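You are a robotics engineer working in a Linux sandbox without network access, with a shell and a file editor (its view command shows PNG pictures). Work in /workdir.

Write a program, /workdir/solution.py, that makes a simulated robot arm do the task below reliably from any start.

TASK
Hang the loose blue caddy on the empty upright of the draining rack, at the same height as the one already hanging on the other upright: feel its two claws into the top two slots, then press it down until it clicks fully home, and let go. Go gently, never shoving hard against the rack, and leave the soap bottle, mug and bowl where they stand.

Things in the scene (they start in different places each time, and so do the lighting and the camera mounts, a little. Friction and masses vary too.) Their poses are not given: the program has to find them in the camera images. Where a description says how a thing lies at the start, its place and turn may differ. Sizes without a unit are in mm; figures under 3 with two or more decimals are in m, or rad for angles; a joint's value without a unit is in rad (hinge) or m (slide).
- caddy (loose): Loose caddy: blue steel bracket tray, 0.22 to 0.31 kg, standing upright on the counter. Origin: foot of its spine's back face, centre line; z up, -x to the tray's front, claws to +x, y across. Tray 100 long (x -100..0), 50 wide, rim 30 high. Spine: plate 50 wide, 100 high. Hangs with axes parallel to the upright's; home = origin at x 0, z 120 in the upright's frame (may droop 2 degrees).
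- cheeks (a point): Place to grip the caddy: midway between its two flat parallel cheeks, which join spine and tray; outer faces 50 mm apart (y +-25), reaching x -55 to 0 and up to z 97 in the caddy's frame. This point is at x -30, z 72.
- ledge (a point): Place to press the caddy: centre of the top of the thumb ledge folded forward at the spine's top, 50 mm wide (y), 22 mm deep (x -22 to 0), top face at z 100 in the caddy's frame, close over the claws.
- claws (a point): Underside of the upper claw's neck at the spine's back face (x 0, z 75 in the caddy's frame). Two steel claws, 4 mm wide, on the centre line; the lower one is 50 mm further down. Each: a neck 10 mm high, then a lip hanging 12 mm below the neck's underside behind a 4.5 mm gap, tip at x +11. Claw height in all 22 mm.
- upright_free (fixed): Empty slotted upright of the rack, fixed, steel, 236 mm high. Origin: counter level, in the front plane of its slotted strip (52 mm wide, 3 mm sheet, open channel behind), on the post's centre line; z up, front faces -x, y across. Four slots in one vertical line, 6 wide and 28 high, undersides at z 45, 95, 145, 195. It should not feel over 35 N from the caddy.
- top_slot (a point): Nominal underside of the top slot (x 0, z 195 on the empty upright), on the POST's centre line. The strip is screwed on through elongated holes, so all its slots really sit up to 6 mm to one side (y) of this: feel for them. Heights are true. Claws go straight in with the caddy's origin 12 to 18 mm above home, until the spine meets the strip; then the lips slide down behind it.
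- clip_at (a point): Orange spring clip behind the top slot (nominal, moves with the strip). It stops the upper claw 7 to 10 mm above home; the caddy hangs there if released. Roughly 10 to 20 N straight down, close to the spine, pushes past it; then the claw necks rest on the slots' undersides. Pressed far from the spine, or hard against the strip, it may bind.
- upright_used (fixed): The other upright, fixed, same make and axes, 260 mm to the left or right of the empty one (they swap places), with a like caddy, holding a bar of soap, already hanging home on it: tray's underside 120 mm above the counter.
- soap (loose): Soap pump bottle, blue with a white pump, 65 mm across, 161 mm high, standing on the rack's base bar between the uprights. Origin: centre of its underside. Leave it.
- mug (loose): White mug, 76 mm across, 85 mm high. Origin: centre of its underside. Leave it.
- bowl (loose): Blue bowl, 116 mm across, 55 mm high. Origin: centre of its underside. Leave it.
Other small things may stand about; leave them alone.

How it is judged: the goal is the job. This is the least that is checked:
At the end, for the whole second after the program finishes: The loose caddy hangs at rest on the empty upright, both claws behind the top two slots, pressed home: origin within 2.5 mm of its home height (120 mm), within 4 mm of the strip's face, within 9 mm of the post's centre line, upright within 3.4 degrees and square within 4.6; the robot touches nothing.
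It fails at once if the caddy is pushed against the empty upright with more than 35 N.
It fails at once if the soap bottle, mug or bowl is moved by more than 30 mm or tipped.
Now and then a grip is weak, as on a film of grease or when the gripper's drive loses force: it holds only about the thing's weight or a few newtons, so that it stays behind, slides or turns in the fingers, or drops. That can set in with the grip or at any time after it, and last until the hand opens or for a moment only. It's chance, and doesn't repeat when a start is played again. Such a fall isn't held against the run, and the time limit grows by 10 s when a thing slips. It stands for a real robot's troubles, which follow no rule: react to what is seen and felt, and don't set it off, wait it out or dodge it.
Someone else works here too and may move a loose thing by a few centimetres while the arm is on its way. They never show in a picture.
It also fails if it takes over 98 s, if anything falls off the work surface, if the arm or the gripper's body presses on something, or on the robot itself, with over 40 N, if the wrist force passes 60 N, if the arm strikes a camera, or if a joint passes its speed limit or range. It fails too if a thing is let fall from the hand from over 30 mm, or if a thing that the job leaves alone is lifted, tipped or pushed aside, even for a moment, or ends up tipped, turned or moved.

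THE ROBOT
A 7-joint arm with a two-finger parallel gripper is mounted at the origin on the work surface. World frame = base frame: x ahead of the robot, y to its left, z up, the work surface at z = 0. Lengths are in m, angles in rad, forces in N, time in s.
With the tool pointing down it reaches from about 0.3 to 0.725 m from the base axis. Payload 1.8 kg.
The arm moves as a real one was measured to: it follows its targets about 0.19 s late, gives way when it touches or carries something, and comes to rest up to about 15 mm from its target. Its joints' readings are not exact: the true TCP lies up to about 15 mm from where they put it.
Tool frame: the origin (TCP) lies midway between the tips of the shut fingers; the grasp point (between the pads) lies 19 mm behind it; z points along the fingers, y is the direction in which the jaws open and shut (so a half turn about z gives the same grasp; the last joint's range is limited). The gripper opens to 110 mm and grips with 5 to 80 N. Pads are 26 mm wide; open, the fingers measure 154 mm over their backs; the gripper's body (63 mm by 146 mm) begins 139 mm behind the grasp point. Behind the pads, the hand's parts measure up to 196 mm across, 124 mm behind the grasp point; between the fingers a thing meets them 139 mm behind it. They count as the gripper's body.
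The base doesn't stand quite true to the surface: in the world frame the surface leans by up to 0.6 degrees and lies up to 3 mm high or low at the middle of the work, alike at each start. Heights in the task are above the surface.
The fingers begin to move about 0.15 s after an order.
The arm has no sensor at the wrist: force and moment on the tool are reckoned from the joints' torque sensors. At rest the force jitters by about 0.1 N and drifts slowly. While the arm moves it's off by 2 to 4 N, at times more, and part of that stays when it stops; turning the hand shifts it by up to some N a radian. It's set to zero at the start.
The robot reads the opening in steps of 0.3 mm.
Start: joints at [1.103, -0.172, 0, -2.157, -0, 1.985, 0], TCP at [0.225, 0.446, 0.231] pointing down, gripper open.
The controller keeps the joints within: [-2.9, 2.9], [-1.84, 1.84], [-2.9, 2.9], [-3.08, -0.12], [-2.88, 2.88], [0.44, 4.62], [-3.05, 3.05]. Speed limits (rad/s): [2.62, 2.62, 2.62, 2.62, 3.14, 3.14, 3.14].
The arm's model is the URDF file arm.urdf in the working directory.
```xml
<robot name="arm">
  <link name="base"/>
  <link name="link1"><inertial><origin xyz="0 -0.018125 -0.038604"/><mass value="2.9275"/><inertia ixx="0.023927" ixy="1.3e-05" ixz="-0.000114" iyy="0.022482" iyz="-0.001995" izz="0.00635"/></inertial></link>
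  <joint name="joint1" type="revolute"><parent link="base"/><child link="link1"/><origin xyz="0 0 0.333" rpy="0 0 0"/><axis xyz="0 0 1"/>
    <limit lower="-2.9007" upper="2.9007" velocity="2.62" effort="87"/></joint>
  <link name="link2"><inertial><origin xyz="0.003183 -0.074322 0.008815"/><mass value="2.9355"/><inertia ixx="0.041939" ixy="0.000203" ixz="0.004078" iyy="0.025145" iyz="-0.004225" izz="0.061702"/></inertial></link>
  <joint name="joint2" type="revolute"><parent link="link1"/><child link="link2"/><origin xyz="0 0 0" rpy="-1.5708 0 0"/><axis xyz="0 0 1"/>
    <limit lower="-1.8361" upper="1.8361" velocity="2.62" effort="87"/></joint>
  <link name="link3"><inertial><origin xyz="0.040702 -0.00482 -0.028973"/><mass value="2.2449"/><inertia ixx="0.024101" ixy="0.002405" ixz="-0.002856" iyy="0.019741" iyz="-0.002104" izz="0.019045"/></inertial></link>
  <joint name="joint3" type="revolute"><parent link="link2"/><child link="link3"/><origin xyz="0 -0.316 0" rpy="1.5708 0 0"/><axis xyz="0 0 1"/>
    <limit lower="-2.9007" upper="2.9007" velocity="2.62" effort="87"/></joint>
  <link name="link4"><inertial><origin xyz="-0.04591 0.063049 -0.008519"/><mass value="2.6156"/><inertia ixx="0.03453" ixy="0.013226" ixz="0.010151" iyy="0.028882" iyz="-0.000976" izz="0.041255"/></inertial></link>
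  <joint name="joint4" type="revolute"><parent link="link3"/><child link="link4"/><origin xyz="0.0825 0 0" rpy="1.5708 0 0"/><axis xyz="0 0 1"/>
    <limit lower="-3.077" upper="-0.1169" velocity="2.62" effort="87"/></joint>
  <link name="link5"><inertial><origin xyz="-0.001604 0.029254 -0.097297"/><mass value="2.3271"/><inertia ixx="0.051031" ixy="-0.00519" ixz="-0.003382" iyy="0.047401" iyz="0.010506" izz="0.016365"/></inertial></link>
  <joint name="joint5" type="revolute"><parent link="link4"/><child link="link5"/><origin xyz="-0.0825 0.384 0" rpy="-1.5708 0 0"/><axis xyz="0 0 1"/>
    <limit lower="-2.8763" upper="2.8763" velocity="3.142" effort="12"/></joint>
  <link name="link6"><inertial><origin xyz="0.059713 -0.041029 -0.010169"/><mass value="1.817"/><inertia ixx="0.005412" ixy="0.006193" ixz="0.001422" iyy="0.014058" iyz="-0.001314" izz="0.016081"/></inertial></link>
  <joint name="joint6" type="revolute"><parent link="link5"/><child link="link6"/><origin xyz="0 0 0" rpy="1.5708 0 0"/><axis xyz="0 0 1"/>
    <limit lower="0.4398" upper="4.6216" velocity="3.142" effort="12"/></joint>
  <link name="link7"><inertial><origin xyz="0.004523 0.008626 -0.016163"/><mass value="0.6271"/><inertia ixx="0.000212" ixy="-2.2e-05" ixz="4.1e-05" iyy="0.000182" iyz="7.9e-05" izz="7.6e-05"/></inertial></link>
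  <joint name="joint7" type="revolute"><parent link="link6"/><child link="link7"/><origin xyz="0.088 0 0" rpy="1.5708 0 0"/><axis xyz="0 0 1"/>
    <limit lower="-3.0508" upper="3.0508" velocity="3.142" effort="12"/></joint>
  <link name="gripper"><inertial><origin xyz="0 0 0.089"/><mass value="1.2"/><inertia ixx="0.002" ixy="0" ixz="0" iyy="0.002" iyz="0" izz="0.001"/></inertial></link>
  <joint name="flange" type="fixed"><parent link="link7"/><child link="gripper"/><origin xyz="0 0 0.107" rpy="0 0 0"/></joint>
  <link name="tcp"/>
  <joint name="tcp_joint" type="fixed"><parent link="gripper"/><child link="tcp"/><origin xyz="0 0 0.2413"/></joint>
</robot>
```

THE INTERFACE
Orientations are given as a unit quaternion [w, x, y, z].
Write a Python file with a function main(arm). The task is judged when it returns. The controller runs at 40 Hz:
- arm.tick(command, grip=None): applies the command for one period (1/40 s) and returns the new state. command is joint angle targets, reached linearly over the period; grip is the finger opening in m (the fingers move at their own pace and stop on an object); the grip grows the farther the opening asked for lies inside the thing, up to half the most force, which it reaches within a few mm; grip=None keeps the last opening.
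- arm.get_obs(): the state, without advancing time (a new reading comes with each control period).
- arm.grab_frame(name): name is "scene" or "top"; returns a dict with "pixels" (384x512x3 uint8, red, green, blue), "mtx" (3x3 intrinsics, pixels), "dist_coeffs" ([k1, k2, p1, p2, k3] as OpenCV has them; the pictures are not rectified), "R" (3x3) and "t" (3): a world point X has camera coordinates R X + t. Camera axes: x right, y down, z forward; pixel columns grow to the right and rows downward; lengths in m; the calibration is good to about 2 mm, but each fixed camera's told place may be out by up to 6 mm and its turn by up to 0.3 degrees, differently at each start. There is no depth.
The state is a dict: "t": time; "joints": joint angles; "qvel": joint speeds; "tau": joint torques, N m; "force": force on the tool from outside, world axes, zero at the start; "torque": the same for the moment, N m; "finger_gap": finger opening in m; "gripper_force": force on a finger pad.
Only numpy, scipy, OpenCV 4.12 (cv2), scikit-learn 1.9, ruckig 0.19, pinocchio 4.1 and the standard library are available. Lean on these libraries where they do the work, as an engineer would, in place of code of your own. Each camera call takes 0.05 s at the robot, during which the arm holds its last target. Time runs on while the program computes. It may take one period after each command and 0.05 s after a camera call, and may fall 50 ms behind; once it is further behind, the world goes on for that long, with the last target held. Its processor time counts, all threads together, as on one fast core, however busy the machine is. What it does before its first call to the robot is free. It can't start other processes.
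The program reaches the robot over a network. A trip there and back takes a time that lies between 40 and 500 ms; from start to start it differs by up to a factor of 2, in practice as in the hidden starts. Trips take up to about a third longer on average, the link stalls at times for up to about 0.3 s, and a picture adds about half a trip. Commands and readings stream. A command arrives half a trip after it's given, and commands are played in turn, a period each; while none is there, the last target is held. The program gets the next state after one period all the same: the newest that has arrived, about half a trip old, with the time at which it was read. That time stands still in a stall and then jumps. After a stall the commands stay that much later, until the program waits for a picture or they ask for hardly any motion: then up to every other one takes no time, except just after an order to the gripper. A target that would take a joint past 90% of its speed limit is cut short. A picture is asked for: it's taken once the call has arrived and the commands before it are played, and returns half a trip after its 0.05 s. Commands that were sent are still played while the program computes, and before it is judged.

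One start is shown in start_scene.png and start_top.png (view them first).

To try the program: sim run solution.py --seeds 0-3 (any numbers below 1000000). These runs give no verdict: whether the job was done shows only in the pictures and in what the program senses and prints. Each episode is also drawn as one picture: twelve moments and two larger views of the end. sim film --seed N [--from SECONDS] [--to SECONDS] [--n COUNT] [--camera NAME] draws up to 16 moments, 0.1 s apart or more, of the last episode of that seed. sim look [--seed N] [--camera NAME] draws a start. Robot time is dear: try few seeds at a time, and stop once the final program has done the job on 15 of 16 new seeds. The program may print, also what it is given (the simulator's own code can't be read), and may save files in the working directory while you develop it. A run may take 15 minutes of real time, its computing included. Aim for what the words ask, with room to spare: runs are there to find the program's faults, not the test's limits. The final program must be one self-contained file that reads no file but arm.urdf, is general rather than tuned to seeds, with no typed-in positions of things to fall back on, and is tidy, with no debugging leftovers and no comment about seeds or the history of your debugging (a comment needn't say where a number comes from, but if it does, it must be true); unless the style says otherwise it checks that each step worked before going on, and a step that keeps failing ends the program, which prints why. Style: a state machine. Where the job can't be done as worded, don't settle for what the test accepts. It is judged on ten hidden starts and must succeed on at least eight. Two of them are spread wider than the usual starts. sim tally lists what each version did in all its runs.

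View /workdir/start_scene.png

View /workdir/start_top.png

```bash
cd /workdir; ls -la; sim --help; sim run --help; sim look --help; sim film --help; nproc; python -V; python -c "import matplotlib"
```

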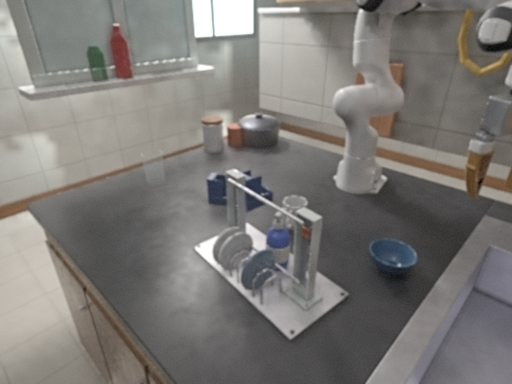

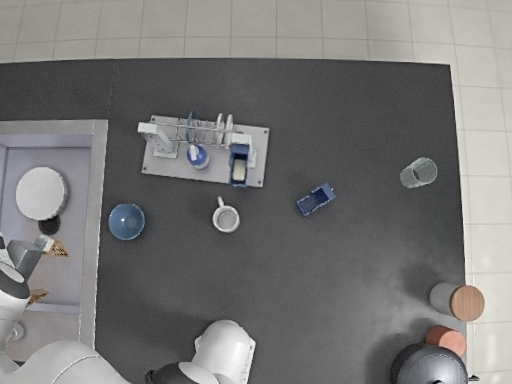

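```text
total 512
drwxr-xr-x  3 agent agent   4096 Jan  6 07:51 .
drwxr-xr-x 23 root  root    4096 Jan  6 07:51 ..
-rw-r--r--  1 agent agent   3548 Jan  1  1970 arm.urdf
drwxr-xr-x  2 agent agent   4096 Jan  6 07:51 pics
-rw-r--r--  1 agent agent 247182 Jan  1  1970 start_scene.png
-rw-r--r--  1 agent agent 254957 Jan  1  1970 start_top.png
usage: sim [-h] {run,look,film,tally} ...

positional arguments:
  {run,look,film,tally}

options:
  -h, --help            show this help message and exit
usage: sim run [-h] [--seeds SEEDS] [--film] program

positional arguments:
  program

options:
  -h, --help     show this help message and exit
  --seeds SEEDS
  --film
usage: sim look [-h] [--seed SEED] [--camera CAMERA]

options:
  -h, --help       show this help message and exit
  --seed SEED
  --camera CAMERA
usage: sim film [-h] [--seed SEED] [--from START] [--to STOP] [--n N]
                [--camera CAMERA]

options:
  -h, --help       show this help message and exit
  --seed SEED
  --from START
  --to STOP
  --n N
  --camera CAMERA
4
Python 3.13.15
Traceback (most recent call last):
  File "<string>", line 1, in <module>
    import matplotlib
ModuleNotFoundError: No module named 'matplotlib'
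```

```bash
cd /workdir; ls pics; for s in 0 1 2 3; do sim look --seed $s; done; ls pics; sim tally
python -c "
import cv2
a=cv2.imread('start_top.png');b=cv2.imread('start_scene.png')
cv2.imwrite('/tmp/a.png',cv2.resize(a[90:250,110:350],None,fx=6,fy=6,interpolation=cv2.INTER_CUBIC))
cv2.imwrite('/tmp/b.png',cv2.resize(b[150:345,180:370],None,fx=6,fy=6,interpolation=cv2.INTER_CUBIC))"
```

View /tmp/a.png

View /tmp/b.png

```text
picture: /workdir/pics/look_1.png
picture: /workdir/pics/look_2.png
picture: /workdir/pics/look_3.png
picture: /workdir/pics/look_4.png
look_1.png
look_2.png
look_3.png
look_4.png
no runs yet
```

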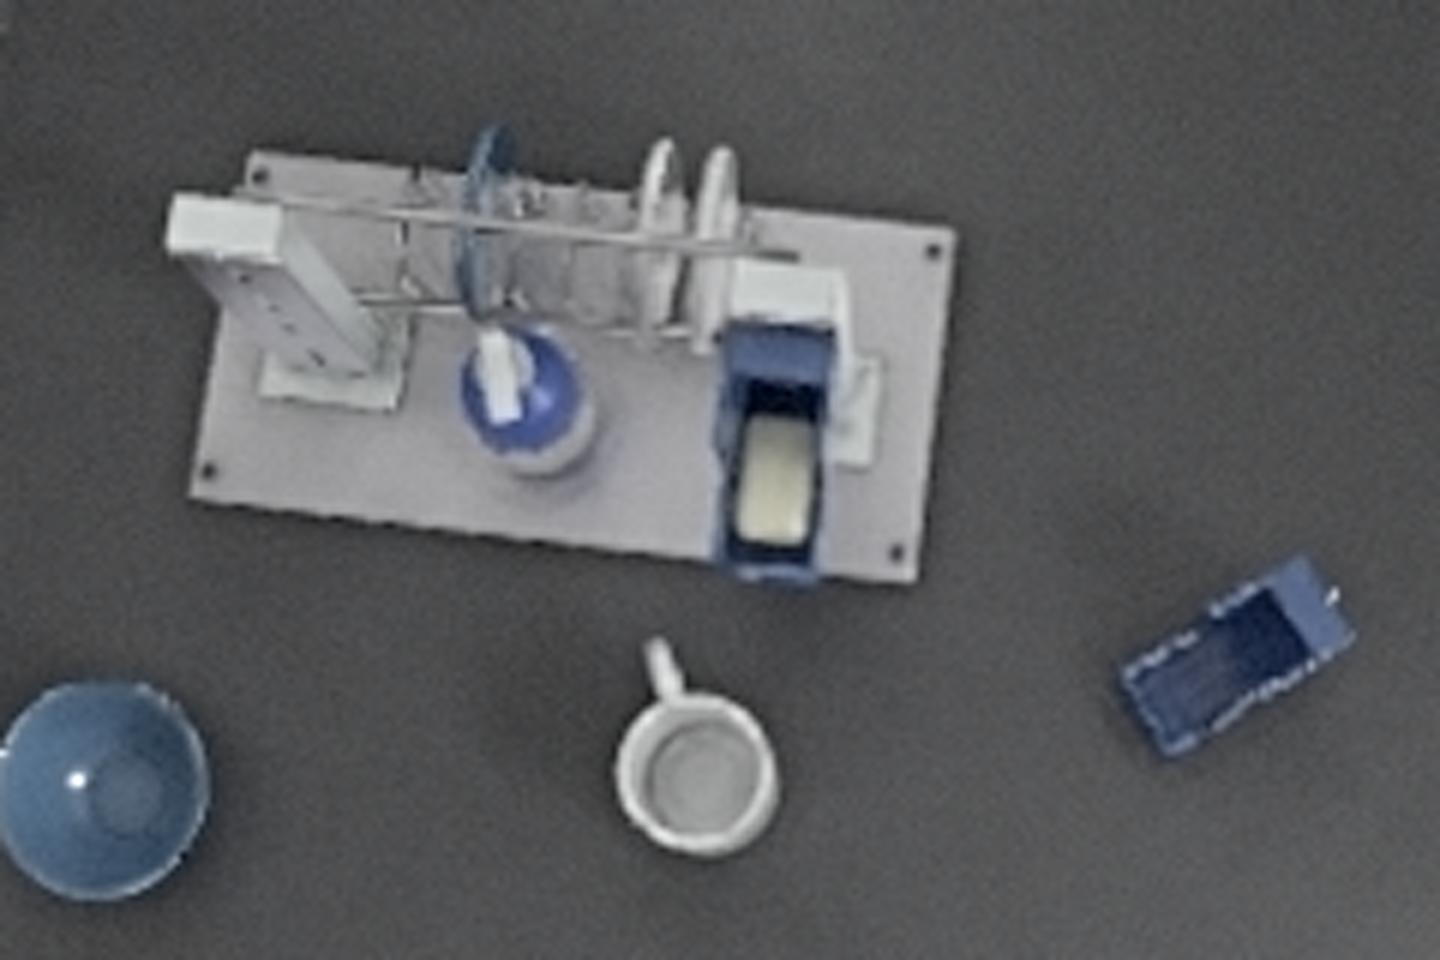

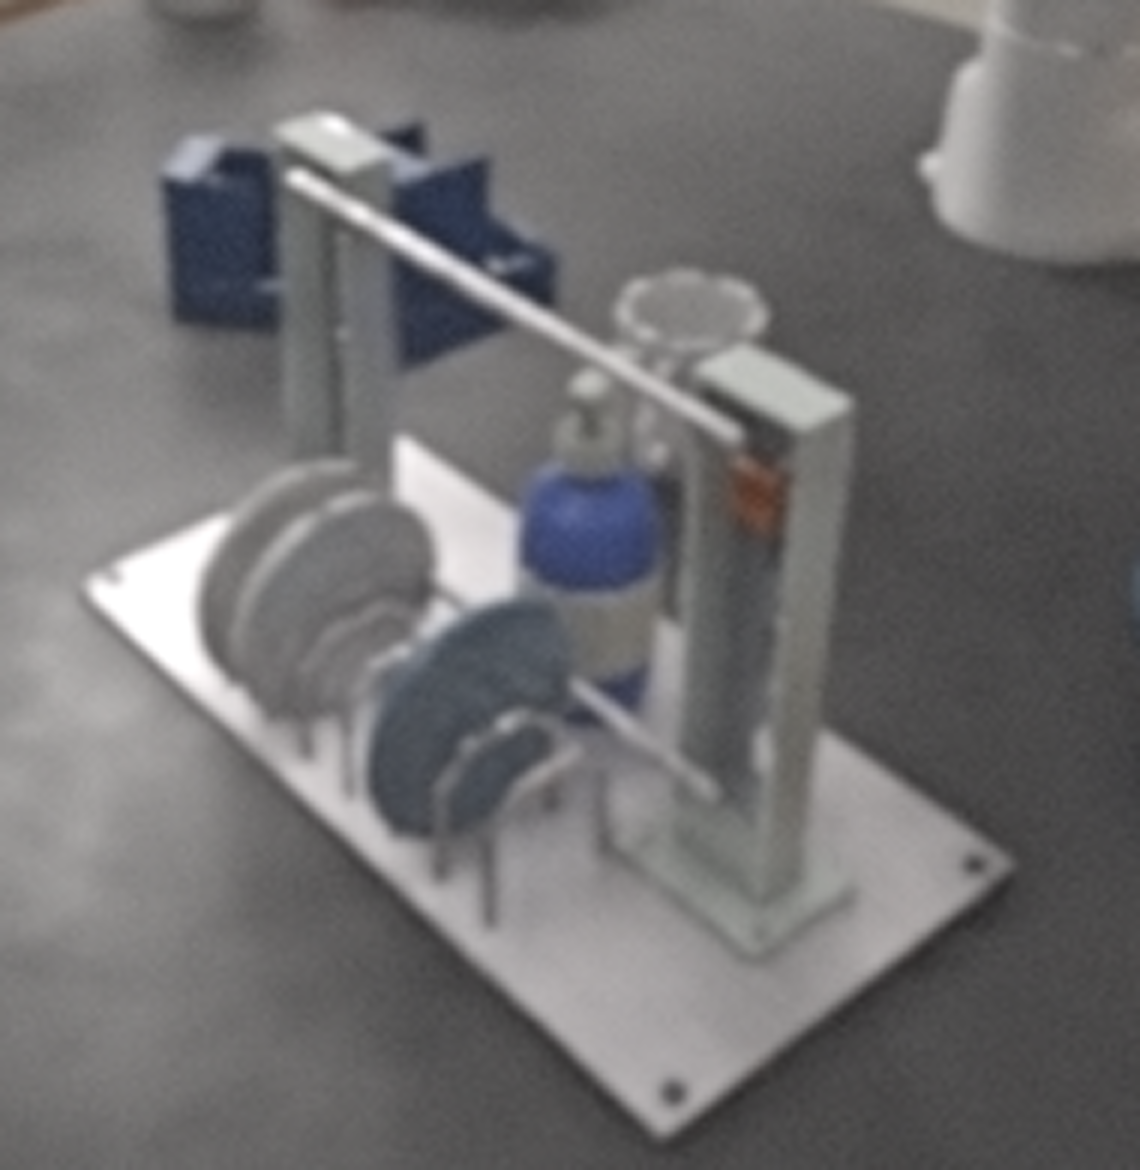

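```bash
cd /workdir; python -c "
import cv2,numpy as np
ims=[cv2.imread(f'pics/look_{i}.png') for i in range(1,5)]
print([i.shape for i in ims])
cv2.imwrite('/tmp/a.png',np.vstack(ims))"
```

View /tmp/a.png

```text
[(384, 512, 3), (384, 512, 3), (384, 512, 3), (384, 512, 3)]
```

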